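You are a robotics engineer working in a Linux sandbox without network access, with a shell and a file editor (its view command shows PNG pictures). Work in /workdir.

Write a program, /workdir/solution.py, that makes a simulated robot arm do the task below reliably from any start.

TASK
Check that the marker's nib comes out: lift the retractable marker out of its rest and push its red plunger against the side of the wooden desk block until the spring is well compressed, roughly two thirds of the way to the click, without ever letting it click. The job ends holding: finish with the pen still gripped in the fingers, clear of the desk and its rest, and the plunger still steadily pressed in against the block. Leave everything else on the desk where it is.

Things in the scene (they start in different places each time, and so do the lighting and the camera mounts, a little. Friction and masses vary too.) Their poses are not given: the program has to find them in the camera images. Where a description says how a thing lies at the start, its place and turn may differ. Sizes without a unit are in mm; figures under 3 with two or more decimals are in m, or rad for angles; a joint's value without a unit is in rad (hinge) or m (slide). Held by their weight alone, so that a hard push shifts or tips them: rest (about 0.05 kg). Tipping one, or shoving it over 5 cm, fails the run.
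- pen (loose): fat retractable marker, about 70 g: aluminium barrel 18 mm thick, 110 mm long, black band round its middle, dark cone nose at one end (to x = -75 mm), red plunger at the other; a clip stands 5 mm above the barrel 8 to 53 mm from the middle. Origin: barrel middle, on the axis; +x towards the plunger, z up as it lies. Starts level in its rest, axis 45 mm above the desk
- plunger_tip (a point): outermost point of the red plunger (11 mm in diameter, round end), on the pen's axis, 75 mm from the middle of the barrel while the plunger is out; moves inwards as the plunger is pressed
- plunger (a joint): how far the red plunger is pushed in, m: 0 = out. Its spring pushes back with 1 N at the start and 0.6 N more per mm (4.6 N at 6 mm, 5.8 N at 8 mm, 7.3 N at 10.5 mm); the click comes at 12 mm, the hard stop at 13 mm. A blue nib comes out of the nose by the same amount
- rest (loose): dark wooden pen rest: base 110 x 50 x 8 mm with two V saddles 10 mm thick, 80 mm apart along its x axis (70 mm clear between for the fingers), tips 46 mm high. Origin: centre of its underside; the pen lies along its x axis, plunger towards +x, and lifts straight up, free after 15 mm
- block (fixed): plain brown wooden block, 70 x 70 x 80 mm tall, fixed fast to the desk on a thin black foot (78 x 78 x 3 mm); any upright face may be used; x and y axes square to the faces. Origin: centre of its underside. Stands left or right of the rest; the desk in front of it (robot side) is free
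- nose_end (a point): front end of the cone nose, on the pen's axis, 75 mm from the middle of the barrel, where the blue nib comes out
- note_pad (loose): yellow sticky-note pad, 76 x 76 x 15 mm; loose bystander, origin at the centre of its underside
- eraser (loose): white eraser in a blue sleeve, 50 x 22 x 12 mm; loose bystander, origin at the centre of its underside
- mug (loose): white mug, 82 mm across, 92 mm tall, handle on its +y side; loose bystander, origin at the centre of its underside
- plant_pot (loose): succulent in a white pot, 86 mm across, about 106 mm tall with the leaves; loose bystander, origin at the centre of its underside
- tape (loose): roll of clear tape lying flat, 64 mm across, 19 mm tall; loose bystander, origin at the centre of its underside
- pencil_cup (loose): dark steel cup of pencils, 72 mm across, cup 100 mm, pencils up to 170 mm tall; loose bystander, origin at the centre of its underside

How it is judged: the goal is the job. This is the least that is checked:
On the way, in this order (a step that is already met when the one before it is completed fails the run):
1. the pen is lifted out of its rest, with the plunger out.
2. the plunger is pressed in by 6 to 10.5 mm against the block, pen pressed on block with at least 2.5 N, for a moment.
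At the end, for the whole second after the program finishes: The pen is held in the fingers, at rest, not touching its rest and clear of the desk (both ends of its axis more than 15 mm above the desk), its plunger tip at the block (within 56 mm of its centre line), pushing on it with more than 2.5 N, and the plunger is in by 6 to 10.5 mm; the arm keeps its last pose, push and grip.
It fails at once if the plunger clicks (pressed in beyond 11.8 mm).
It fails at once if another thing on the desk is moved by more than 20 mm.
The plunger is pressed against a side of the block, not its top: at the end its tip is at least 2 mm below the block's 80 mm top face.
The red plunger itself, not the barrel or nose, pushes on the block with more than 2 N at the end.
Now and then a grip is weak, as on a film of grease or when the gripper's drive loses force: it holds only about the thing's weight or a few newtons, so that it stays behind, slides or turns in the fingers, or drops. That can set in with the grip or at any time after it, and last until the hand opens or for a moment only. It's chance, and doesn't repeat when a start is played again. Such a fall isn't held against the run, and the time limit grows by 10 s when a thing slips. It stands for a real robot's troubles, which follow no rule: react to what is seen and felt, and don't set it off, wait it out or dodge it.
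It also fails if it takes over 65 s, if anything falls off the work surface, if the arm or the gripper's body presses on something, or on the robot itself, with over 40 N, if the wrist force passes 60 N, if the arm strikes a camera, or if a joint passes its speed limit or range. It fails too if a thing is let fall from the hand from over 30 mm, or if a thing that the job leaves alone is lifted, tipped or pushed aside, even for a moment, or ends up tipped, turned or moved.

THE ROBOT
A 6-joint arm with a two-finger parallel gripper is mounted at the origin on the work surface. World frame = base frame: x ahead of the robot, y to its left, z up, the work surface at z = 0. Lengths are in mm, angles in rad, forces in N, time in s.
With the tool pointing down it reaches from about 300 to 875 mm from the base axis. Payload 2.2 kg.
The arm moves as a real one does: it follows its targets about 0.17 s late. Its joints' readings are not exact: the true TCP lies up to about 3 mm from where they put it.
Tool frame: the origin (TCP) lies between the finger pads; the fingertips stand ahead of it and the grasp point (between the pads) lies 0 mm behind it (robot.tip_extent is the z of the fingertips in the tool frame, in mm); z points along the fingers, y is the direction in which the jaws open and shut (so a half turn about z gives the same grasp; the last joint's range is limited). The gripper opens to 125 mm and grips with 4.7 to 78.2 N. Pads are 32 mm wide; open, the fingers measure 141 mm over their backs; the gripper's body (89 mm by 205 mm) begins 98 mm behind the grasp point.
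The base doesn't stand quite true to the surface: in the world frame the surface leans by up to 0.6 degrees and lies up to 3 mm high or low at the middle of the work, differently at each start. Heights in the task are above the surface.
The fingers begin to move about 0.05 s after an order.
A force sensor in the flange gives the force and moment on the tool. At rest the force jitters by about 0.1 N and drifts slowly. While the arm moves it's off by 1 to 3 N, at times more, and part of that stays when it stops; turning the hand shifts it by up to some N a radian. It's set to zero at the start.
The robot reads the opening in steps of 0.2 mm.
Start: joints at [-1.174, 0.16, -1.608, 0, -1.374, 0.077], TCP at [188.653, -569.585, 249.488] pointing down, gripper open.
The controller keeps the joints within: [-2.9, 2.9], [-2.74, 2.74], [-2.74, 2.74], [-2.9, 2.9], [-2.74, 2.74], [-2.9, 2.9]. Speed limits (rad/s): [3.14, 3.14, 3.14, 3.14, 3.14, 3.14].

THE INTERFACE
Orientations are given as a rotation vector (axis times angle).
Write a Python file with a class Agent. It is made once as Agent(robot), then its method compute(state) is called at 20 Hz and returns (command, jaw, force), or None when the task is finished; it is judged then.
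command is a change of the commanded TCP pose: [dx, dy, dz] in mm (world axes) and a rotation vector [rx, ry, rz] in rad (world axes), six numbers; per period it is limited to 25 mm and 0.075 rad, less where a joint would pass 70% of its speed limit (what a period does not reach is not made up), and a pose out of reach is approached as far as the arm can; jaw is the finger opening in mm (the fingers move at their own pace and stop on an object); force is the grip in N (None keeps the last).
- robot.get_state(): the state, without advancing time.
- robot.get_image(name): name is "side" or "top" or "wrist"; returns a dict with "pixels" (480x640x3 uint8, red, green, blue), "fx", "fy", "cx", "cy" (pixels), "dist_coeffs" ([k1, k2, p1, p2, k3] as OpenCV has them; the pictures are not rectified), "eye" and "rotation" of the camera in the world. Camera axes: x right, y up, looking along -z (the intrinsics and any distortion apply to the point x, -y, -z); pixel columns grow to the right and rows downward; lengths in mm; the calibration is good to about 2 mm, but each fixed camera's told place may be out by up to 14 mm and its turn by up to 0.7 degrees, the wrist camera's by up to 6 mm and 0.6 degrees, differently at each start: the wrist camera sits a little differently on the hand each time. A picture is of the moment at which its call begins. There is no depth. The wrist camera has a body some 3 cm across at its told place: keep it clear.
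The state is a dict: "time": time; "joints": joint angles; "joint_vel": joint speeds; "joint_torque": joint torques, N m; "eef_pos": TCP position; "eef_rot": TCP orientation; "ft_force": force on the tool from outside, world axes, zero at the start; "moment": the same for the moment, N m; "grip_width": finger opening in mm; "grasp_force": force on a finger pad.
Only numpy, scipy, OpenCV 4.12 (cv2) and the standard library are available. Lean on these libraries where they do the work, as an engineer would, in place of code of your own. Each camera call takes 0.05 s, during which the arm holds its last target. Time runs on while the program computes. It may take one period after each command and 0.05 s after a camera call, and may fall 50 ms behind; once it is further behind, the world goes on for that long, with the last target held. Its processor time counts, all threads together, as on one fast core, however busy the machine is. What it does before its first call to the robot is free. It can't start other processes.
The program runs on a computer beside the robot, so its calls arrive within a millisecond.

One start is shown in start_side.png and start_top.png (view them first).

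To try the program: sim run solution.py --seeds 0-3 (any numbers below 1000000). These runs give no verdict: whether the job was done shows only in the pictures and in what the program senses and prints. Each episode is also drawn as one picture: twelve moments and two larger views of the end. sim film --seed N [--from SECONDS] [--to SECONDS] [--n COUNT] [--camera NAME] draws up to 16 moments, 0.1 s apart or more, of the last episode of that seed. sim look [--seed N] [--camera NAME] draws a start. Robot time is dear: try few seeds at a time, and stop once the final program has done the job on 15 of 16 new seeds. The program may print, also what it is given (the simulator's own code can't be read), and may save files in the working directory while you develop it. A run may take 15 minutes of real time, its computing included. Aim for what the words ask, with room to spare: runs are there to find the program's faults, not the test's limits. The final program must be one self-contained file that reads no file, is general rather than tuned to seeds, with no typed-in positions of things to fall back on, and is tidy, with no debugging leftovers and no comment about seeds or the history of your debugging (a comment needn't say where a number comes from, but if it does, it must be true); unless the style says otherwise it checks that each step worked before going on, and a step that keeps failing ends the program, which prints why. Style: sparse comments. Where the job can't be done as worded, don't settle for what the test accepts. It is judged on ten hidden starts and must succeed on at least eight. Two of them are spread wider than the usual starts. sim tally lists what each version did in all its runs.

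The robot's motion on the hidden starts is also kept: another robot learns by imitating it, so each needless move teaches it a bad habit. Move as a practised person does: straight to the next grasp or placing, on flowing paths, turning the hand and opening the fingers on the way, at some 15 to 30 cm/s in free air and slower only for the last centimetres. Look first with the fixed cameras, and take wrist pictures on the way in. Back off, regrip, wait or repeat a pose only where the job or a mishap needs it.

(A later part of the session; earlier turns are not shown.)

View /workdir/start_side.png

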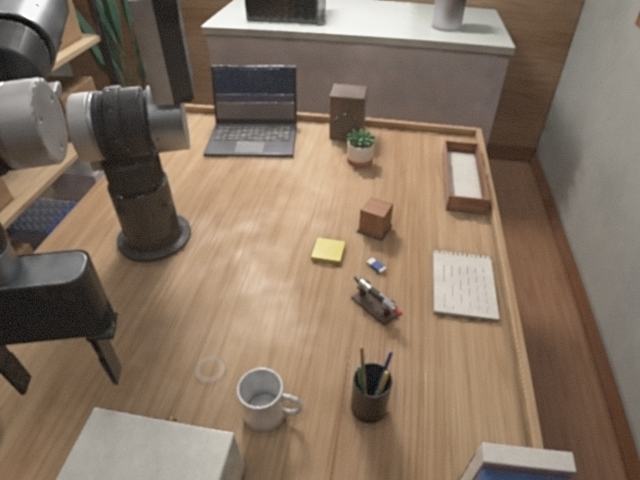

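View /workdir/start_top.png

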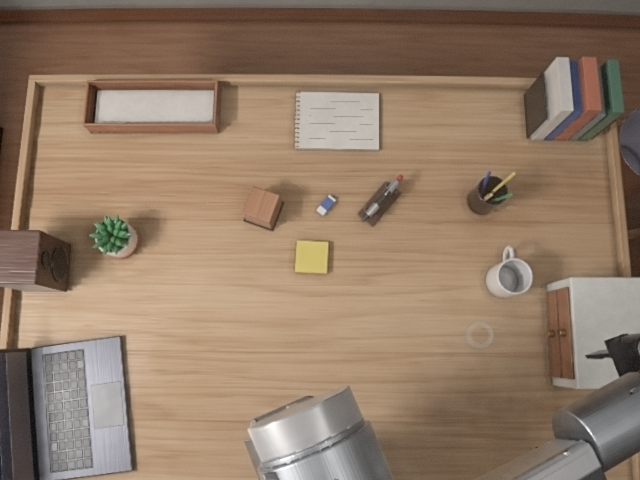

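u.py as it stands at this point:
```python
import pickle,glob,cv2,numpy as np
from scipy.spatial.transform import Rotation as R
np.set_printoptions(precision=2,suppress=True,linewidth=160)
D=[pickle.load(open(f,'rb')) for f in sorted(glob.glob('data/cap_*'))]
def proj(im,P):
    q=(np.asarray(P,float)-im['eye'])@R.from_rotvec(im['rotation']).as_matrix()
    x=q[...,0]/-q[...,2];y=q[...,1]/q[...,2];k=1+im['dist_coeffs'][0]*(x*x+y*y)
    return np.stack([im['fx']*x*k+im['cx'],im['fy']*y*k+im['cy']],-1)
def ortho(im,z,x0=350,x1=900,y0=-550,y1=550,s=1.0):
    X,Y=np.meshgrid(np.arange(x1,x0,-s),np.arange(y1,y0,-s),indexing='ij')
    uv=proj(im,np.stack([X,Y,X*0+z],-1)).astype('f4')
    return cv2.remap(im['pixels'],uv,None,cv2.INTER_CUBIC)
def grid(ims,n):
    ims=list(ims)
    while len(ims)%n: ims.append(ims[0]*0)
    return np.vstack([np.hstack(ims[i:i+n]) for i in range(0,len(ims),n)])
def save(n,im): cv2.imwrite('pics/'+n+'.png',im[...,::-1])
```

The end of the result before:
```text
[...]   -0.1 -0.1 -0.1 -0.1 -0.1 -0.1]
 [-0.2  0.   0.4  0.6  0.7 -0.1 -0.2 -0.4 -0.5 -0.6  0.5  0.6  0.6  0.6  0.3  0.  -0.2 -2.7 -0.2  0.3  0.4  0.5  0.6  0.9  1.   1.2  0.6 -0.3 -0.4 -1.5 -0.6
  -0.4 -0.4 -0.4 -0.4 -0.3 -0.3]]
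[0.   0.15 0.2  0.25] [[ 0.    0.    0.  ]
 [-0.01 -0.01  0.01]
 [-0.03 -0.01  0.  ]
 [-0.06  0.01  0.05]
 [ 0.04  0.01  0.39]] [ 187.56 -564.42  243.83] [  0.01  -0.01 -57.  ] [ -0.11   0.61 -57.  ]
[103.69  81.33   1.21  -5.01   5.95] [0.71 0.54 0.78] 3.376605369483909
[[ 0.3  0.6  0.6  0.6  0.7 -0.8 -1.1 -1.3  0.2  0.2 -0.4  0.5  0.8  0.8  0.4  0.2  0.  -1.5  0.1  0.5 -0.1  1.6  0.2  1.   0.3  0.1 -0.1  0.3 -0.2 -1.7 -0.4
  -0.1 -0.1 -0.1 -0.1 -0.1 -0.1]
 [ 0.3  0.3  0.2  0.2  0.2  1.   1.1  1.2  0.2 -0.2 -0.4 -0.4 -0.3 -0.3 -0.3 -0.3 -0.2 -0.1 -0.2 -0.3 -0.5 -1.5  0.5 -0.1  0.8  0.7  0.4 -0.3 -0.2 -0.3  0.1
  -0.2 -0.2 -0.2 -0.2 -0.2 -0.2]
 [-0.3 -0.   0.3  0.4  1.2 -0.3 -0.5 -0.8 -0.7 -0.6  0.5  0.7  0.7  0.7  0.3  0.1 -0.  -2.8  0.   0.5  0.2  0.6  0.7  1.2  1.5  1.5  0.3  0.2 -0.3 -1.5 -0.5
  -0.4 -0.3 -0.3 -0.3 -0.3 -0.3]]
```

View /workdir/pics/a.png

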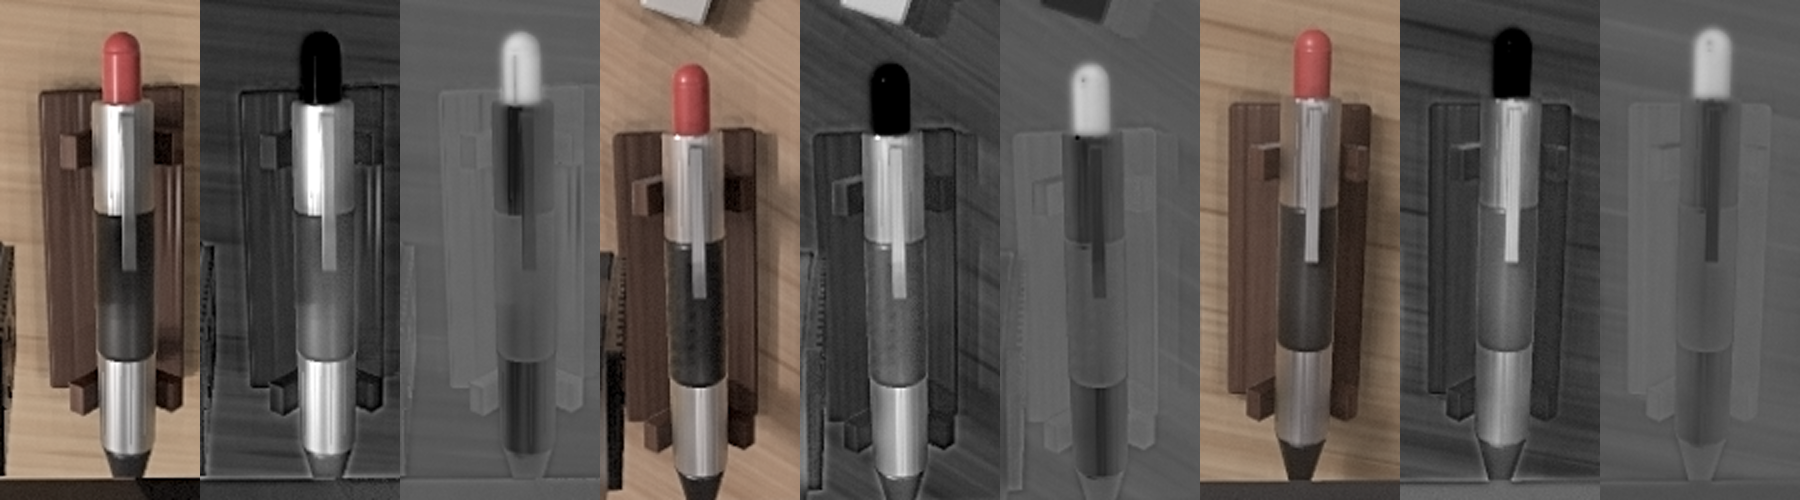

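```bash
cd /workdir; cat > solution.py <<'E'
"""Lift the marker out of its rest and hold its plunger pressed against the side of the block.

The top camera gives the layout and the wrist camera the exact poses. The press is closed on the
length of red plunger left in view, as the force sensor wanders too much to set it.
Units: mm, rad, N, s. A thing's pose is (x, y, z, roll, pitch, yaw); the hand's is (x, y, z, yaw, lean).
"""
import itertools

import cv2
import numpy as np
from scipy.ndimage import gaussian_filter1d
from scipy.optimize import least_squares
from scipy.spatial.transform import Rotation

PERIOD, LAG = 0.05, 0.16
CRUISE, TURN_RATE = 260.0, 1.0

PEN_RADIUS, BARREL_END, BAND_END, PEN_TIP, PLUNGER_RADIUS = 9.0, 55.0, 22.0, 75.0, 5.5
REST_HEIGHT, BLOCK_HALF, BLOCK_TOP, FOOT_TOP = 45.0, 35.0, 80.0, 3.0

GRIP_FORCE, JAW_OPEN, GRIP_DEPTH = 45.0, 46.0, 2.0
HOVER, CARRY_HEIGHT, PRESS_HEIGHT, STANDOFF = 45.0, 88.0, 60.0, 14.0
PRESS_DEPTH, PRESS_SPEED, PRESS_GAIN = 8.2, 14.0, 1.8
MAX_GRIPS = 5

# Weights on a pixel whose colour has been divided by the desk's.
RED, GREY, DARK = np.array([[1, -1, 0], [-1, 0, 1], [-1 / 3, -1 / 3, -1 / 3]], np.float32)
X, Y, Z = np.eye(3)


class Failure(Exception):
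    """The job can't go on."""


class Mishap(Exception):
    """The pen has to be gripped anew."""


def wrap(angle):
    return (angle + np.pi) % (2 * np.pi) - np.pi


def unit(v):
    return v / np.linalg.norm(v, axis=-1, keepdims=True)


def heading(yaw):
    return np.stack([np.cos(yaw), np.sin(yaw), np.zeros_like(yaw)], -1)


def attitude(pose):
    return Rotation.from_euler("xyz", pose[3:]).as_matrix()


def hand_rotation(hand):
    return Rotation.from_euler("xyz", [np.pi + hand[4], 0, hand[3]])


class View:
    """A picture, with its camera's pose in some frame."""

    def __init__(self, image, eye=None, axes=None):
        self.image = image
        self.pixels = image["pixels"]
        self.eye = np.array(image["eye"], float) if eye is None else eye
        self.axes = Rotation.from_rotvec(image["rotation"]).as_matrix() if axes is None else axes
        self.focal = np.array([image["fx"], image["fy"]])
        self.centre = np.array([image["cx"], image["cy"]])
        self.desk = np.median(self.pixels[90:340:8, 100:540:8], axis=(0, 1)).astype(np.float32)

    def project(self, points):
        q = (points - self.eye) @ self.axes
        x, y = q[..., 0] / -q[..., 2], q[..., 1] / q[..., 2]
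        k1, k2, p1, p2, k3 = self.image["dist_coeffs"]
        r2 = np.minimum(x * x + y * y, 2.0)
        radial = 1 + r2 * (k1 + r2 * (k2 + r2 * k3))
        u = x * radial + 2 * p1 * x * y + p2 * (r2 + 2 * x * x)
        v = y * radial + 2 * p2 * x * y + p1 * (r2 + 2 * y * y)
        return np.stack([u, v], -1) * self.focal + self.centre

    def locate(self, uv, height):
        """Where the rays through pixels meet a level plane."""
        flat = ((uv - self.centre) / self.focal).reshape(-1, 1, 2)
        xy = cv2.undistortPoints(flat, np.eye(3), np.array(self.image["dist_coeffs"]))[:, 0]
        rays = np.c_[xy[:, 0], -xy[:, 1], -np.ones(len(xy))] @ self.axes.T
        return self.eye + rays * (height - self.eye[2]) / rays[:, 2:]

    def sample(self, uv):
        """Colours relative to the desk's; outside the picture, bare desk."""
        grid = uv.reshape(-1, uv.shape[-2], 2).astype(np.float32)
        rgb = cv2.remap(self.pixels, grid, None, cv2.INTER_LINEAR, borderValue=self.desk.tolist())
        return rgb.reshape(uv.shape[:-1] + (3,)) / self.desk

    def colours(self, points):
        return self.sample(self.project(points))


def redness(rgb):
    return (rgb @ RED) / (rgb[..., 0] + rgb[..., 1] + 0.15)


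def edge(start, end, count, outward, colour, along=None):
    """Rows of (point, tangent, outward direction, colour weights that drop outwards)."""
    along = unit(np.subtract(end, start)) if along is None else along
    return np.c_[np.linspace(start, end, count), np.tile(np.r_[along, outward, colour], (count, 1))]


def fit_outline(view, outline, guess, spread, reaches, contrast, hidden=None):
    """Pull a model's outline onto colour edges. Returns its pose and the share of the outline that fits."""
    pose, share = guess, 0.0
    free = np.flatnonzero(spread)
    for reach in reaches:
        turn = attitude(pose)
        points, along, outward, colour = np.split(outline((view.eye - pose[:3]) @ turn), 4, axis=1)
        uv, ahead, outside = view.project(np.stack([points, points + along, points + outward]) @ turn.T + pose[:3])
        tangent = unit(ahead - uv)
        normal = tangent[:, ::-1] * [1, -1]
        normal *= np.sign(np.sum(normal * (outside - uv), 1, keepdims=True))
        seen = np.all((uv > 4) & (uv < np.array(view.pixels.shape[1::-1]) - 5), 1)
        if hidden:
            seen &= ~hidden(uv)
        steps = np.arange(-reach - 3, reach + 3.01, 0.25)
        lines = uv[:, None] + normal[:, None] * steps[:, None]
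        rgb = sum(view.sample(lines + k * tangent[:, None]) for k in (-1, 0, 1)) / 3
        drop = -10 * gaussian_filter1d(np.einsum("nsc,nc->ns", rgb, colour), 4, order=1)[:, 12:-12]
        good = seen & (drop.max(1) > contrast)
        if good.sum() < 8:
            return pose, 0.0
        found = (uv + normal * steps[12 + drop.argmax(1), None])[good]
        points, normal = points[good], normal[good]

        def posed(change):
            return guess + np.bincount(free, change * spread[free], 6)

        def misfit(change):
            trial = posed(change)
            error = np.sum((view.project(points @ attitude(trial).T + trial[:3]) - found) * normal, 1)
            return np.r_[2 * np.arcsinh(error), change]

        result = least_squares(misfit, (pose - guess)[free] / spread[free], method="lm", ftol=1e-3, max_nfev=60)
        pose = posed(result.x)
        share = np.sum(np.abs(result.fun[:len(found)]) < 2.5) / seen.sum()
    return pose, share


def calibrate_wrist(view, opening):
    """The wrist camera's true eye and axes in the tool frame, from the outline of the open fingers."""
    half, pad = opening / 2, 15.1
    rows = np.vstack([e for s in (-1, 1) for e in (
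        edge((11, s * half, 8.8), (-12, s * half, 8.8), 8, -s * Y, DARK),
        edge((-pad, s * half, 4), (-pad, s * half, -42), 10, -X, DARK),
        edge((pad, s * (half + 7.6), 6), (pad, s * (half + 10.2), -45), 10, s * Y, DARK),
        edge((pad, s * (half + 4), 11), (pad, s * (half + 5.5), 11), 3, X, DARK))])
    rows[:, :3] -= view.eye
    spread = np.array([3, 3, 3, 0.005, 0.005, 0.005])
    pose, share = fit_outline(view, lambda eye: rows, np.r_[view.eye, 0, 0, 0], spread, (20, 8, 3), 0.12)
    if share < 0.6:
        raise Failure("the fingers weren't found in the wrist picture")
    back = attitude(pose).T
    return view.eye - back @ (pose[:3] - view.eye), back @ view.axes


def pen_outline(eye, held=False):
    up = unit(eye * [0, 1, 1])
    side = np.cross(X, up)
    rows = [edge(BARREL_END * X + (PLUNGER_RADIUS if eye[0] > BARREL_END else PEN_RADIUS) * up - 1.5 * side,
                 BARREL_END * X + (PLUNGER_RADIUS if eye[0] > BARREL_END else PEN_RADIUS) * up + 1.5 * side,
                 4, X, GREY)]
    spans = [(58, 62 if held else 68, PLUNGER_RADIUS, RED), (26, 52, PEN_RADIUS, GREY)]
    if not held:
        spans += [(-16, 16, PEN_RADIUS, GREY), (-50, -26, PEN_RADIUS, GREY)]
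        sight = unit(eye - (PEN_TIP - PLUNGER_RADIUS) * X)
        tip = (PEN_TIP - PLUNGER_RADIUS) * X + PLUNGER_RADIUS * unit(X - sight[0] * sight)
        rows.append(edge(tip - 0.7 * side, tip + 0.7 * side, 4, X, RED))
    for s in (-1, 1):
        rows += [edge(a * X + s * r * side, b * X + s * r * side, 6, s * side, colour) for a, b, r, colour in spans]
        for end in (1,) if held else (-1, 1):
            rim = end * BAND_END * X + 8.2 * up
            rows.append(edge(rim + 3.5 * s * side, rim + 5 * s * side, 2, end * X, DARK))
    return np.vstack(rows)


def spot_pen(view, height, near=None, within=np.inf):
    """Rough pose of a level pen: a red spot with a narrow grey barrel and a dark band behind it."""
    shrink = max(1, round(view.focal[0] / (view.eye[2] - height) / 0.7))
    small = cv2.resize(view.pixels, None, fx=1 / shrink, fy=1 / shrink, interpolation=cv2.INTER_AREA)
    red = cv2.GaussianBlur((small / view.desk) @ RED, (0, 0), 0.8 if shrink == 1 else 2.0)
    rows, cols = np.nonzero((red > 0.12) & (red == cv2.dilate(red, np.ones((7, 7)))))
    if not len(rows):
        return None
    spots = view.locate((np.c_[cols, rows] + 0.5) * shrink - 0.5, height)
    keep = np.abs(np.linalg.norm(spots[:, :2], axis=1) - 590) < 360
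    if near is not None:
        keep &= np.linalg.norm(spots[:, :2] - near[:2], axis=1) < within + PEN_TIP
    spots = spots[keep][np.argsort(-red[rows, cols][keep])[:40]]
    if not len(spots):
        return None

    yaws = np.radians(np.arange(-180, 180, 2.0))
    ahead, across = heading(yaws)[:, None], heading(yaws + np.pi / 2)[:, None]
    stations = np.array([48, 40, 32, -30, -38, -46, 0, -7, -14])[:, None]
    middles = spots[:, None, None] - 65 * ahead
    axis, left, right = (view.colours(middles + stations * ahead + y * across) for y in (0, 17, -17))
    grey = (axis @ GREY - np.maximum(np.maximum(left @ GREY, right @ GREY), 0))[..., :6].clip(-0.1, 0.3)
    band = (axis[..., 6:] @ DARK).mean(-1) - (axis[..., :6] @ DARK).mean(-1)
    score = np.minimum(grey[..., :3].mean(-1), grey[..., 3:].mean(-1)) + grey.mean(-1) + 0.5 * band.clip(-0.3, 0.3)
    score = gaussian_filter1d(score, 1, mode="wrap") + redness(view.colours(spots[:, None])).clip(0, 0.3)
    spot, turn = np.unravel_index(score.argmax(), score.shape)
    return np.r_[middles[spot, turn, 0], 0, 0, yaws[turn]] if score.max() > 0.35 else None


def measure_pen(view, guess, seated, hidden):
    """Exact pose of a pen that lies in its rest (seated) or anywhere else."""
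    rough = spot_pen(view, guess[2], guess, 70)
    if rough is None:
        return None
    spread = np.array([8, 8, 3, 0, 0, 0.1] if seated else [8, 8, 10, 0, 0.03, 0.1])
    pose, share = fit_outline(view, pen_outline, rough, spread, (8, 4, 3), 0.05, hidden)
    return pose if share > 0.55 else None


def plunger_span(view, pose):
    """The places along the pen's axis where the red begins and ends, as the camera sees them."""
    stations = np.arange(15, 115, 0.1)
    strip = stations[:, None] * X + np.linspace(-1.5, 1.5, 5)[:, None, None] * Y
    red = redness(view.colours(strip @ attitude(pose).T + pose[:3]).mean(0))
    level = gaussian_filter1d(red, 10)
    if level.max() < 0.2:
        return None
    peak, slope = level.argmax(), gaussian_filter1d(red, 5, order=1)
    near = np.abs(stations - stations[peak]) < 22
    start = np.argmax(np.where(near & (stations < stations[peak]), slope, 0))
    end = np.argmin(np.where(near & (stations > stations[peak]), slope, 0))
    return stations[start], stations[end]


def measure_held_pen(view):
    """Pose of the pen in the tool frame and the length of plunger showing, or None if it isn't lying true."""
    guess = np.array([0, 0, -GRIP_DEPTH, 0, 0, 0.0])
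    span = plunger_span(view, guess)
    if span is None:
        return None
    guess[0] = span[0] - BARREL_END
    spread = np.array([5, 0.3, 3, 0, 0.06, 0.003])
    pose, share = fit_outline(view, lambda eye: pen_outline(eye, True), guess, spread, (6, 3), 0.05)
    span = plunger_span(view, pose)
    if share < 0.5 or span is None:
        return None
    # The barrel's rim and the block's top edge stand above the axis and so hide some of the plunger.
    eye = (view.eye - pose[:3]) @ attitude(pose)
    start, end = span
    start += (eye[0] - start) * (PLUNGER_RADIUS if eye[0] > start else PEN_RADIUS) / abs(eye[2])
    end += max(eye[0] - end, 0) * (BLOCK_TOP - PRESS_HEIGHT) / abs(eye[2])
    return pose, end - start


def block_outline(eye):
    centre = (BLOCK_TOP + FOOT_TOP) / 2 * Z
    half = np.array([BLOCK_HALF, BLOCK_HALF, (BLOCK_TOP - FOOT_TOP) / 2])
    rows = []
    for a, b in itertools.combinations([X, -X, Y, -Y, Z, -Z], 2):
        facing = [(eye - centre - n * half) @ n > 0 for n in (a, b)]
        if a @ b == 0 and facing[0] != facing[1]:
            middle, run = centre + (a + b) * half, 0.82 * np.cross(a, b) * half
            rows.append(edge(middle - run, middle + run, 5 if run[2] else 14, a + b, RED))
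    return np.vstack(rows)


def scan_block(view, guess, span, step, yaws, hidden=None):
    """The best of a grid of block poses: redder just inside the outline than just outside."""
    offsets = np.arange(-span, span + 0.1, step)
    shifts = np.array([(x, y, 0) for x in offsets for y in offsets])
    best, best_score = guess, -np.inf
    for yaw in yaws:
        pose = np.r_[guess[:5], yaw]
        turn = attitude(pose)
        points, along, outward, _ = np.split(block_outline((view.eye - pose[:3]) @ turn), 4, axis=1)
        across = unit(np.cross(along, (view.eye - pose[:3]) @ turn - points))
        across *= 4 * np.sign(np.sum(across * outward, 1, keepdims=True))
        inner, outer = (view.project((points + s * across) @ turn.T + pose[:3] + shifts[:, None]) for s in (-1, 1))
        inside, outside = (redness(view.sample(uv)).clip(0, 0.06) for uv in (inner, outer))
        score = ((inside - outside) * (1 if hidden is None else ~hidden(inner))).mean(1)
        if score.max() > best_score:
            best, best_score = pose + np.r_[shifts[score.argmax()], 0, 0, 0], score.max()
    return best, best_score


def measure_block(view, guess, hidden):
    rough, _ = scan_block(view, guess, 21, 3, [guess[5]], hidden)
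    spread = np.array([8, 8, 2, 0, 0, 0.06])
    pose, share = fit_outline(view, block_outline, rough, spread, (8, 4, 3), 0.025, hidden)
    return pose if share > 0.55 else None


class Layout:
    """The desk as the top camera shows it: pen, block, pencil cup and the room round things."""

    CELL = 3.0
    GRID = np.stack(np.meshgrid(np.arange(200, 900, CELL), np.arange(-600, 600, CELL), indexing="ij"), -1)

    def __init__(self, view):
        self.rest = spot_pen(view, REST_HEIGHT)
        if self.rest is None:
            raise Failure("the pen wasn't found in the top picture")
        self.block = self.find_block(view)
        self.shift = np.zeros(3)

        rgb = cv2.GaussianBlur(self.plan_view(view, 50), (0, 0), 0.8)
        dark = rgb.mean(-1) < 0.42
        odd = dark | ((rgb @ GREY) / (rgb[..., 0] + rgb[..., 2]) > 0.09) | (np.abs(redness(rgb)) > 0.045)
        yellow = rgb[..., 1] > 1.25 * rgb[..., 2]
        others = (np.linalg.norm(self.GRID - self.block[:2], axis=-1) > 62) & (self.from_rest(self.GRID) > 22)
        green = redness(rgb) < -0.12
        self.clutter = self.distances(self.blobs(odd | yellow, 9))
        self.tall = self.distances(self.blobs(self.filled(odd & others & (green | ~yellow)), 45))
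        depth = self.distances(~self.filled(dark & others & (redness(rgb) < 0.03)))
        depth[np.linalg.norm(self.GRID - self.rest[:2], axis=-1) > 700] = 0
        self.cups = self.GRID[(depth > 24) & (depth == cv2.dilate(depth, np.ones((21, 21))))]

    def plan_view(self, view, height):
        return view.colours(np.dstack([self.GRID, np.full(self.GRID.shape[:2], height)]))

    def disc(self, size):
        return cv2.getStructuringElement(cv2.MORPH_ELLIPSE, (int(size / self.CELL) | 1,) * 2)

    def blobs(self, mask, size):
        return cv2.morphologyEx(mask.astype(np.uint8), cv2.MORPH_OPEN, self.disc(size)) > 0

    def filled(self, mask):
        return cv2.morphologyEx(mask.astype(np.uint8), cv2.MORPH_CLOSE, self.disc(21)) > 0

    def distances(self, mask):
        return cv2.distanceTransform((~mask).astype(np.uint8), cv2.DIST_L2, 5) * self.CELL

    def find_block(self, view):
        red = redness(self.plan_view(view, BLOCK_TOP / 2)).clip(0, 0.06)
        blob = cv2.blur(red, (19, 19)) - 0.5 * cv2.blur(red, (45, 45))
        blob[np.linalg.norm(self.GRID, axis=-1) > 900] = 0
        peaks = (blob == cv2.dilate(blob, np.ones((21, 21)))) & (blob > 0.008)
        places = self.GRID[peaks][np.argsort(-blob[peaks])[:5]]
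        yaws = np.radians(np.arange(0, 90, 9))
        scans = [scan_block(view, np.r_[xy, 0, 0, 0, 0], 12, 4, yaws) for xy in places]
        rough, score = max(scans, key=lambda scan: scan[1], default=(None, 0))
        if score < 0.015:
            raise Failure("the block wasn't found in the top picture")
        return fit_outline(view, block_outline, rough, np.array([5, 5, 0, 0, 0, 0.1]), (2, 2), 0.02)[0]

    def anchor(self, pen):
        """Take out the top camera's error, given the pen's exact pose in its rest."""
        change = pen[:3] - self.rest[:3]
        self.shift += change
        self.block[:3] += change
        self.rest = pen

    @staticmethod
    def from_box(points, pose, half):
        local = (points[..., :2] - pose[:2]) @ attitude(pose)[:2, :2]
        return np.linalg.norm(np.maximum(np.abs(local) - half, 0), axis=-1)

    def from_rest(self, points):
        return self.from_box(points, self.rest, (55, 25))

    def from_block(self, points):
        return self.from_box(points, self.block, BLOCK_HALF)

    def room(self, field, points):
        cells = np.round((points[..., :2] - self.shift[:2] - self.GRID[0, 0]) / self.CELL).astype(int)
        cells = cells.clip(0, np.array(field.shape) - 1)
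        return field[cells[..., 0], cells[..., 1]]

    def lean(self, point, yaw):
        """Tilt about the pen's axis that keeps the gripper's body away from the pencils."""
        pose, cups = np.r_[point, 0, 0, yaw], self.cups + self.shift[:2]
        if not len(cups):
            return 0.0
        gaps = self.from_box(cups, pose, (45, 103))
        side = np.sign((cups[gaps.argmin()] - point[:2]) @ heading(yaw + np.pi / 2)[:2])
        return side * np.clip((80 - gaps.min()) / 100, 0, 0.3)


def footprint(points, yaws):
    """Points along the pen and at the fingers, for each of some hand poses."""
    local = np.array([(x, 0) for x in range(-75, 76, 25)] + [(0, -22), (0, 22)])
    return (points[..., None, :] + local[:, :1] * heading(yaws)[..., None, :]
            + local[:, 1:] * heading(yaws + np.pi / 2)[..., None, :])


class Motion:
    """The hand's target as a sum of overlapping smooth strokes, so that corrections blend in."""

    def __init__(self, hand):
        self.origin = np.array(hand, float)
        self.now = self.origin.copy()
        self.clock = 0.0
        self.strokes = []

    @property
    def goal(self):
        return self.origin + sum(change for _, _, change, _ in self.strokes)

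    @property
    def time_left(self):
        return max([start + length - self.clock for start, length, _, _ in self.strokes], default=0.0)

    def add(self, change, length, delay=0.0, bow=0.0):
        self.strokes.append((self.clock + delay, length, change, bow))

    def halt(self):
        self.origin, self.strokes = self.now.copy(), []

    def advance(self, dt):
        self.clock += dt
        self.now = self.origin.copy()
        for start, length, change, bow in self.strokes:
            u = self.progress(np.clip(self.clock - start, 0, length), length)
            self.now += u * change + 2 * u * (1 - u) * bow

    @staticmethod
    def progress(t, length):
        ramp = min(length / 2, 0.7)

        def ramped(s):
            s = max(s, 0.0)
            return s - ramp / 2 if s > ramp else s / 2 - ramp / (2 * np.pi) * np.sin(np.pi * s / ramp)

        return (ramped(t) - ramped(t - length + ramp)) / (length - ramp)

    @staticmethod
    def duration(distance, turn=0.0):
        cruise = max(distance / CRUISE, abs(turn) / TURN_RATE)
        return max(cruise + 0.7 if cruise > 0.7 else 2 * np.sqrt(0.7 * cruise), 0.4)


def rise(height):
    return np.array([0, 0, height, 0, 0.0])


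class Agent:
    def __init__(self, robot):
        self.robot = robot
        self.job = self.run()

    def compute(self, state):
        self.state = state
        try:
            return next(self.job, None)
        except Failure as reason:
            print(f"Stopped: {reason}.")
            return None

    def run(self):
        self.survey()
        pen, seated = self.layout.rest, True
        for _ in range(MAX_GRIPS):
            try:
                yield from self.pick(pen, seated)
                yield from self.lift()
                yield from self.carry()
                yield from self.press()
                return
            except Mishap as mishap:
                print(f"{self.state['time']:.1f} s: {mishap}; gripping again.")
                pen, seated = yield from self.find_again()
        raise Failure(f"no sound grip on the pen in {MAX_GRIPS} tries")

    # Moving

    def step(self, watch_grip=False):
        """Send one period's command."""
        time = self.robot.get_state()["time"]
        self.motion.advance(np.clip(time - self.trail[-1][0], PERIOD, 2 * PERIOD))
        change = self.motion.now - self.sent
        change /= max(1, np.linalg.norm(change[:3]) / 24, np.linalg.norm(change[3:]) / 0.07)
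        turn = hand_rotation(self.sent + change) * hand_rotation(self.sent).inv()
        self.sent = self.sent + change
        self.trail.append(np.r_[time, self.sent[:3]])
        yield np.r_[change[:3], turn.as_rotvec()], self.jaw, self.force
        if watch_grip and self.state["grip_width"] < 1.6 * PEN_RADIUS:
            raise Mishap("the pen left the fingers")

    def wait(self, seconds, watch_grip=False):
        until = self.motion.clock + seconds
        while self.motion.clock < until - 1e-6:
            yield from self.step(watch_grip)

    def learn_offset(self):
        """The arm's first target isn't quite its first reading; the difference shows as it moves freely."""
        trail = np.array(self.trail[-10:])
        late, later = (np.array([np.interp(self.state["time"] - lag, trail[:, 0], c) for c in trail.T[1:]])
                       for lag in (LAG, LAG + PERIOD))
        weight = 1 / (1 + np.sum((late - later) ** 2) / 50)
        self.offset_weight = 0.97 * self.offset_weight + weight
        self.offset += (self.state["eef_pos"] - late - self.offset) * weight / self.offset_weight

    def change_to(self, point, yaw):
        """The stroke that takes the hand from its present goal to a pose."""
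        bearing = np.arctan2(point[1], point[0])
        hand = np.r_[point - self.offset, bearing + wrap(yaw - bearing), self.layout.lean(point, yaw)]
        if abs(hand[3] - bearing) > 2.8:
            raise Failure("the pen lies at a turn that the wrist can't reach")
        return hand - self.motion.goal

    def lower(self, length):
        """Let the planned strokes run out, but stop and ease off if the hand meets something."""
        free = self.state["ft_force"][2]
        until = self.motion.clock + length
        while self.motion.clock < until:
            yield from self.step()
            if self.state["ft_force"][2] - free > 6:
                self.motion.halt()
                self.motion.add(rise(self.state["eef_pos"][2] - self.offset[2] + 1.5 - self.motion.now[2]), PERIOD)
                yield from self.wait(0.3)
                return

    # Seeing

    def survey(self):
        top, wrist = self.robot.get_image("top"), View(self.robot.get_image("wrist"))
        state = self.robot.get_state()
        tool = Rotation.from_rotvec(state["eef_rot"]).as_matrix()
        self.told_mount = (wrist.eye - state["eef_pos"]) @ tool, tool.T @ wrist.axes
        self.mount = calibrate_wrist(View(wrist.image, *self.told_mount), state["grip_width"])
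        self.layout = Layout(View(top))

        self.sent = np.r_[state["eef_pos"], np.arctan2(tool[1, 0], tool[0, 0]), 0]
        self.motion = Motion(self.sent)
        self.trail = [np.r_[self.robot.get_state()["time"], self.sent[:3]]]
        self.offset, self.offset_weight = np.zeros(3), 0.0
        self.jaw, self.force = JAW_OPEN, GRIP_FORCE
        self.rest_moved = False

    def look(self):
        """A wrist picture, as a view in the world and as a view in the tool frame."""
        told = View(self.robot.get_image("wrist"))
        tool = told.axes @ self.told_mount[1].T
        eye, axes = self.mount
        world = View(told.image, told.eye + tool @ (eye - self.told_mount[0]), tool @ axes)
        return world, View(told.image, eye, axes)

    def behind_hand(self, in_hand, holding):
        """A test for the pixels that the gripper, or the pen in it, may cover."""
        half = self.state["grip_width"] / 2
        left, right, body, tip = in_hand.project(np.array(
            [(16, -half, 11), (16, half, 11), (45, 0, -146), (PEN_TIP + 16, 0, 0)]))

        def hidden(uv):
            u, v = uv[..., 0], uv[..., 1]
            if holding:
                return (v > left[1] - 5) | ((v > tip[1]) & (np.abs(u - tip[0]) < 26))
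            return (v > body[1] - 8) | ((v > left[1] - 5) & ((u < left[0] + 4) | (u > right[0] - 4)))

        return hidden

    def check_hold(self, in_hand):
        """Update the pen's pose in the hand; gives the plunger's length, or None if the pen sits badly."""
        held = measure_held_pen(in_hand)
        if held is None:
            return None
        self.held, length = held
        self.tip = self.held[:3] + PEN_TIP * attitude(self.held)[:, 0]
        return length if abs(self.held[4]) < 0.14 and -16 < self.held[0] < 22 else None

    # The steps of the job

    def grasp_point(self, pen, seated):
        if seated:
            return pen[:3] - GRIP_DEPTH * Z
        # A pen that has rolled may have its clip sideways, and the fingertips must stay off the desk.
        return pen[:3] - 9 * attitude(pen)[:, 0] + (self.robot.tip_extent - PEN_RADIUS + 3) * Z

    def pick(self, pen, seated):
        motion = self.motion
        self.jaw, self.force = JAW_OPEN, GRIP_FORCE
        change = self.change_to(self.grasp_point(pen, seated) + HOVER * Z, pen[5])
        distance = np.linalg.norm(change[:2])
        if distance > 60:
            # Stay above everything until nearly over the pen, then curve down.
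            travel = motion.duration(distance, change[3])
            swoop = np.clip(-change[2], 0, 105)
            hop = max(150 - (motion.goal[2] + change[2] + swoop), 0)
            motion.add(change + rise(swoop + hop), travel)
            motion.add(rise(-swoop - hop), 1.3, delay=travel - 0.8)
        else:
            motion.add(change, motion.duration(np.linalg.norm(change[:3]), change[3]))
        while motion.time_left > 0.65:
            yield from self.step()
            self.learn_offset()

        sightings, descending = 0, False
        for _ in range(12):
            world, in_hand = self.look()
            seen = measure_pen(world, pen, seated, self.behind_hand(in_hand, False))
            if seen is not None:
                steady = sightings and np.linalg.norm(seen[:2] - pen[:2]) < 3
                pen, sightings = seen, sightings + 1
                if seated:
                    self.layout.anchor(pen)
                change = self.change_to(self.grasp_point(pen, seated) + (0 if descending else HOVER) * Z, pen[5])
                motion.add(change, motion.duration(np.linalg.norm(change[:3]), change[3]))
                if descending:
                    break
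                if steady:
                    motion.add(rise(6 - HOVER), 0.7)
                    motion.add(rise(-6), 0.4 if seated else 0.8, delay=0.45)
                    descending = True
            for _ in range(4):
                yield from self.step()
                self.learn_offset()
            if descending and motion.time_left < 0.35:
                break
        if not descending:
            raise Mishap("the pen wasn't where it was expected")

        yield from self.lower(motion.time_left + 0.1)
        self.grasp, self.seated = motion.goal, seated
        self.jaw = 0.0
        for _ in range(16):
            yield from self.step(watch_grip=True)
            if self.state["grasp_force"] > 0.6 * GRIP_FORCE and self.state["grip_width"] < 2 * PEN_RADIUS + 6:
                return
        raise Mishap("the fingers didn't close firmly on the pen")

    def lift(self):
        height = self.layout.shift[2] + CARRY_HEIGHT - self.state["eef_pos"][2]
        self.motion.add(rise(height), self.motion.duration(height))
        start = self.state["eef_pos"][2]
        while self.state["eef_pos"][2] < start + height - 28 and self.motion.time_left > -0.5:
            yield from self.step(watch_grip=True)
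        length = self.check_hold(self.look()[1])
        if length is None:
            self.motion.add(self.grasp - self.motion.goal, 1.2)
            yield from self.lower(1.3)
            raise Mishap("the pen didn't come up level")

    def before_face(self, yaw):
        """Where the TCP goes for the plunger to stand a little off the middle of a face."""
        block = self.layout.block
        point = block[:3] - (BLOCK_HALF + STANDOFF + self.tip[0]) * heading(yaw)
        return point + (PRESS_HEIGHT + self.tip[2]) * Z

    def choose_route(self):
        """The face to press on, and how far the path to it bows out, for the shortest clear way."""
        layout, start = self.layout, self.motion.goal
        u = np.linspace(0, 1, 21)
        bearing = np.arctan2(layout.block[1], layout.block[0])
        routes = []
        for quarter, bow in itertools.product(range(4), (0, 40, 80, 130, 190, 260)):
            off_line = wrap(layout.block[5] + quarter * np.pi / 2 - bearing)
            if abs(off_line) > 1.9:
                continue
            yaw = bearing + off_line
            bulge = -bow * heading(yaw)
            path = start[:3] + np.outer(u, self.before_face(yaw) - start[:3]) + np.outer(2 * u * (1 - u), bulge)
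            swept = footprint(path, start[3] + u * (yaw - start[3]))
            crowding = (np.maximum(STANDOFF + 28 * np.sin(np.pi * u) - layout.from_block(swept).min(1), 0).max()
                        + np.maximum(40 - layout.room(layout.tall, swept[3:]), 0).max()
                        + np.maximum(20 - layout.from_rest(swept[-3:]), 0).max()
                        + max(330 - np.linalg.norm(path[:, :2], axis=1).min(), 0))
            length = np.linalg.norm(np.diff(path, axis=0), axis=1).sum()
            cost = length + 40 * abs(yaw - start[3]) + 120 * off_line ** 2 + 20 * crowding
            routes.append((cost, yaw, bulge, length))
        return min(routes, key=lambda route: route[0])[1:]

    def carry(self):
        motion, layout = self.motion, self.layout
        yaw, bulge, length = self.choose_route()
        change = self.change_to(self.before_face(yaw), yaw)
        travel = motion.duration(length, change[3])
        motion.add(change - rise(change[2]), travel, bow=np.r_[bulge, 0, 0])
        motion.add(rise(change[2]), 0.8, delay=travel - 0.8)
        while motion.time_left > 0.7:
            yield from self.step(watch_grip=True)

        sightings = 0
        for _ in range(8):
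            world, in_hand = self.look()
            plunger = self.check_hold(in_hand)
            if plunger is None:
                yield from self.put_down()
                raise Mishap("the pen shifted in the fingers")
            block = measure_block(world, layout.block, self.behind_hand(in_hand, True))
            if block is not None:
                yaw += wrap(block[5] - layout.block[5])
                layout.block, sightings = block, sightings + 1
                change = self.change_to(self.before_face(yaw), yaw)
                motion.add(change, motion.duration(np.linalg.norm(change[:3]), change[3]))
                if sightings >= 2 and np.linalg.norm(change[:3]) < 5:
                    self.free_length = plunger
                    return
            yield from self.wait(0.3, watch_grip=True)
        raise Failure("the block wasn't found in the wrist pictures")

    def press(self):
        motion, block = self.motion, self.layout.block
        inward = heading(motion.goal[3])
        motion.add(np.r_[(STANDOFF - 5) * inward, 0, 0], 0.6)
        yield from self.wait(0.35, watch_grip=True)

        seat, deadline = self.held[0], motion.clock + 8
        free_force, steady = [], []
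        while motion.clock < deadline:
            tcp, force = self.state["eef_pos"], -self.state["ft_force"] @ inward
            length = self.check_hold(self.look()[1])
            if length is None or abs(self.held[0] - seat) > 10:
                break
            if abs(self.held[0] - seat) > 2:
                deadline = min(deadline, motion.clock + 2.5)
            depth = self.free_length - length
            reckoned = (tcp - block[:3]) @ inward + self.tip[0] + BLOCK_HALF
            if reckoned > PRESS_DEPTH + 3 and depth < PRESS_DEPTH - 4:
                raise Failure("the plunger isn't going in where the block should be")
            if depth < 0.7 or not free_force:
                free_force.append(force)

            error = PRESS_DEPTH - depth
            steady = steady + [(depth, self.held[0], force)] if abs(error) < 0.6 else []
            if len(steady) >= 4 and np.ptp(steady[-4:], axis=0)[1] < 0.3:
                push = np.mean(steady[-4:], axis=0)[2] - np.median(free_force)
                if push < 2.5:
                    raise Failure(f"the plunger looks pressed, but the push is only {push:.1f} N")
                print(f"Holding the plunger {depth:.1f} mm in, pushing with about {push:.1f} N.")
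                return
            if abs(error) > 0.25:
                speed = np.clip(PRESS_GAIN * error, -PRESS_SPEED, PRESS_SPEED)
                motion.add(np.r_[speed * 2 * PERIOD * inward, 0, 0], 4 * PERIOD)
            yield from self.step(watch_grip=True)
        motion.halt()
        motion.add(np.r_[-25 * inward, 0, 0], 0.5)
        yield from self.put_down()
        raise Mishap("the pen slipped under the push")

    # Recovering

    def put_down(self):
        """Lay the pen on the nearest free piece of desk."""
        motion, layout = self.motion, self.layout
        here, yaw = motion.goal[:3] + self.offset, motion.goal[3]
        shifts = np.array([-back * heading(yaw) + side * heading(yaw + np.pi / 2)
                           for back in range(0, 141, 20) for side in range(-120, 121, 20)])
        swept = footprint(here + shifts[:, None] * np.linspace(0.2, 1, 5)[:, None], np.array(yaw))
        crowding = (np.maximum(28 - layout.room(layout.clutter, swept[:, -1]), 0).max(1)
                    + np.maximum(25 - layout.from_block(swept[:, -1]), 0).max(1)
                    + np.maximum(20 - layout.from_rest(swept), 0).max((1, 2))
                    + np.maximum(25 - layout.room(layout.tall, swept), 0).max((1, 2))
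                    + np.maximum(110 - layout.room(layout.tall, here + shifts), 0) / 2
                    + np.maximum(330 - np.linalg.norm((here + shifts)[:, :2], axis=1), 0))
        shift = shifts[np.argmin(np.linalg.norm(shifts, axis=1) + 15 * crowding)]
        motion.add(np.r_[shift, 0, -motion.goal[4]], motion.duration(np.linalg.norm(shift)))
        yield from self.wait(motion.time_left - 0.2, watch_grip=True)

        # A light grip lets a tilted pen swing level as it meets the desk.
        self.force = 10.0
        drop = here[2] - layout.block[2] - self.robot.tip_extent - 4
        motion.add(rise(8 - drop), 0.9)
        motion.add(rise(-8), 0.9, delay=0.6)
        yield from self.lower(1.6)

    def find_again(self):
        """Open the hand, rise until the pen shows, and give its pose and whether it lies in its rest."""
        motion, layout = self.motion, self.layout
        desk = layout.shift[2]
        moving = self.sent[:3] - (self.state["eef_pos"] - self.offset)
        motion.halt()
        self.jaw = JAW_OPEN
        yield from self.wait(0.2)
        last = None
        for height in (65, 65, 130, 130, 220, 220, 220):
            climb = max(desk + height - self.offset[2] - motion.goal[2], 0)
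            motion.add(np.r_[-moving[:2], climb, 0, 0], motion.duration(climb + np.linalg.norm(moving[:2])))
            moving = np.zeros(3)
            yield from self.wait(motion.time_left if climb else 0.3)
            world, in_hand = self.look()
            hidden = self.behind_hand(in_hand, False)
            pen = measure_pen(world, layout.rest, True, hidden)
            if pen is not None and np.linalg.norm(pen[:3] - layout.rest[:3]) < 12:
                return pen, True
            rough = spot_pen(world, desk + PEN_RADIUS)
            pen = None if rough is None else measure_pen(world, rough, False, hidden)
            if pen is not None:
                return pen, False
        for camera in ("top", "side"):
            pen = spot_pen(View(self.robot.get_image(camera)), desk + PEN_RADIUS)
            if pen is not None:
                return pen, False
        raise Failure("the pen is nowhere to be seen")
E
cat > t1.py <<'E'
from u import *
import solution as S,time
o=[]
for i,d in enumerate(D):
  s=d['state'];T=R.from_rotvec(s['eef_rot']).as_matrix();w=S.View(d['wrist'])
  told=(w.eye-s['eef_pos'])@T,T.T@w.axes
  t0=time.process_time();e,a=S.calibrate_wrist(S.View(w.image,*told),125);t1=time.process_time()
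  v=S.View(d['top'])
  try: L=S.Layout(v)
  except S.Failure as f: print(i,f);continue
  print(i,e-told[0],L.rest[[0,1,5]],L.block[[0,1,5]],L.cups.tolist(),round(L.lean(L.rest[:3],L.rest[5]),2),round(t1-t0,3),round(time.process_time()-t1,3))
  im=d['top']['pixels'].copy()
  for p,f in((L.rest,S.pen_outline),(L.block,S.block_outline)):
    A=S.attitude(p)
    for u in v.project(f((v.eye-p[:3])@A)[:,:3]@A.T+p[:3]): im[int(u[1]+.5),int(u[0]+.5)]=(0,255,0)
  for fld,c in((L.clutter,(0,255,255)),(L.tall,(255,0,255))):
    for u in v.project(np.c_[L.GRID[(fld>0)&(fld<3.5)],np.full(((fld>0)&(fld<3.5)).sum(),50)]): im[int(u[1])%480,int(u[0])%640]=c
  for c in L.cups: cv2.circle(im,np.int32(v.project(np.r_[c,50])),4,(255,0,0),-1)
  o.append(im[80:360,80:560])
save('a',grid(o[:24],4))
E
OMP_NUM_THREADS=1 python3 t1.py
```

View /workdir/pics/a.png

```text
Traceback (most recent call last):
  File "/workdir/t1.py", line 9, in <module>
    try: L=S.Layout(v)
           ~~~~~~~~^^^
  File "/workdir/solution.py", line 302, in __init__
    self.rest = spot_pen(view, REST_HEIGHT)
                ~~~~~~~~^^^^^^^^^^^^^^^^^^^
  File "/workdir/solution.py", line 205, in spot_pen
    band = (axis[..., 6:] @ DARK).mean(-1) - (axis[..., :6] @ DARK).mean(-1)
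            ~~~~~~~~~~~~~~^~~~~~
ValueError: matmul: Input operand 1 has a mismatch in its core dimension 0, with gufunc signature (n?,k),(k,m?)->(n?,m?) (size 3 is different from 0)
```

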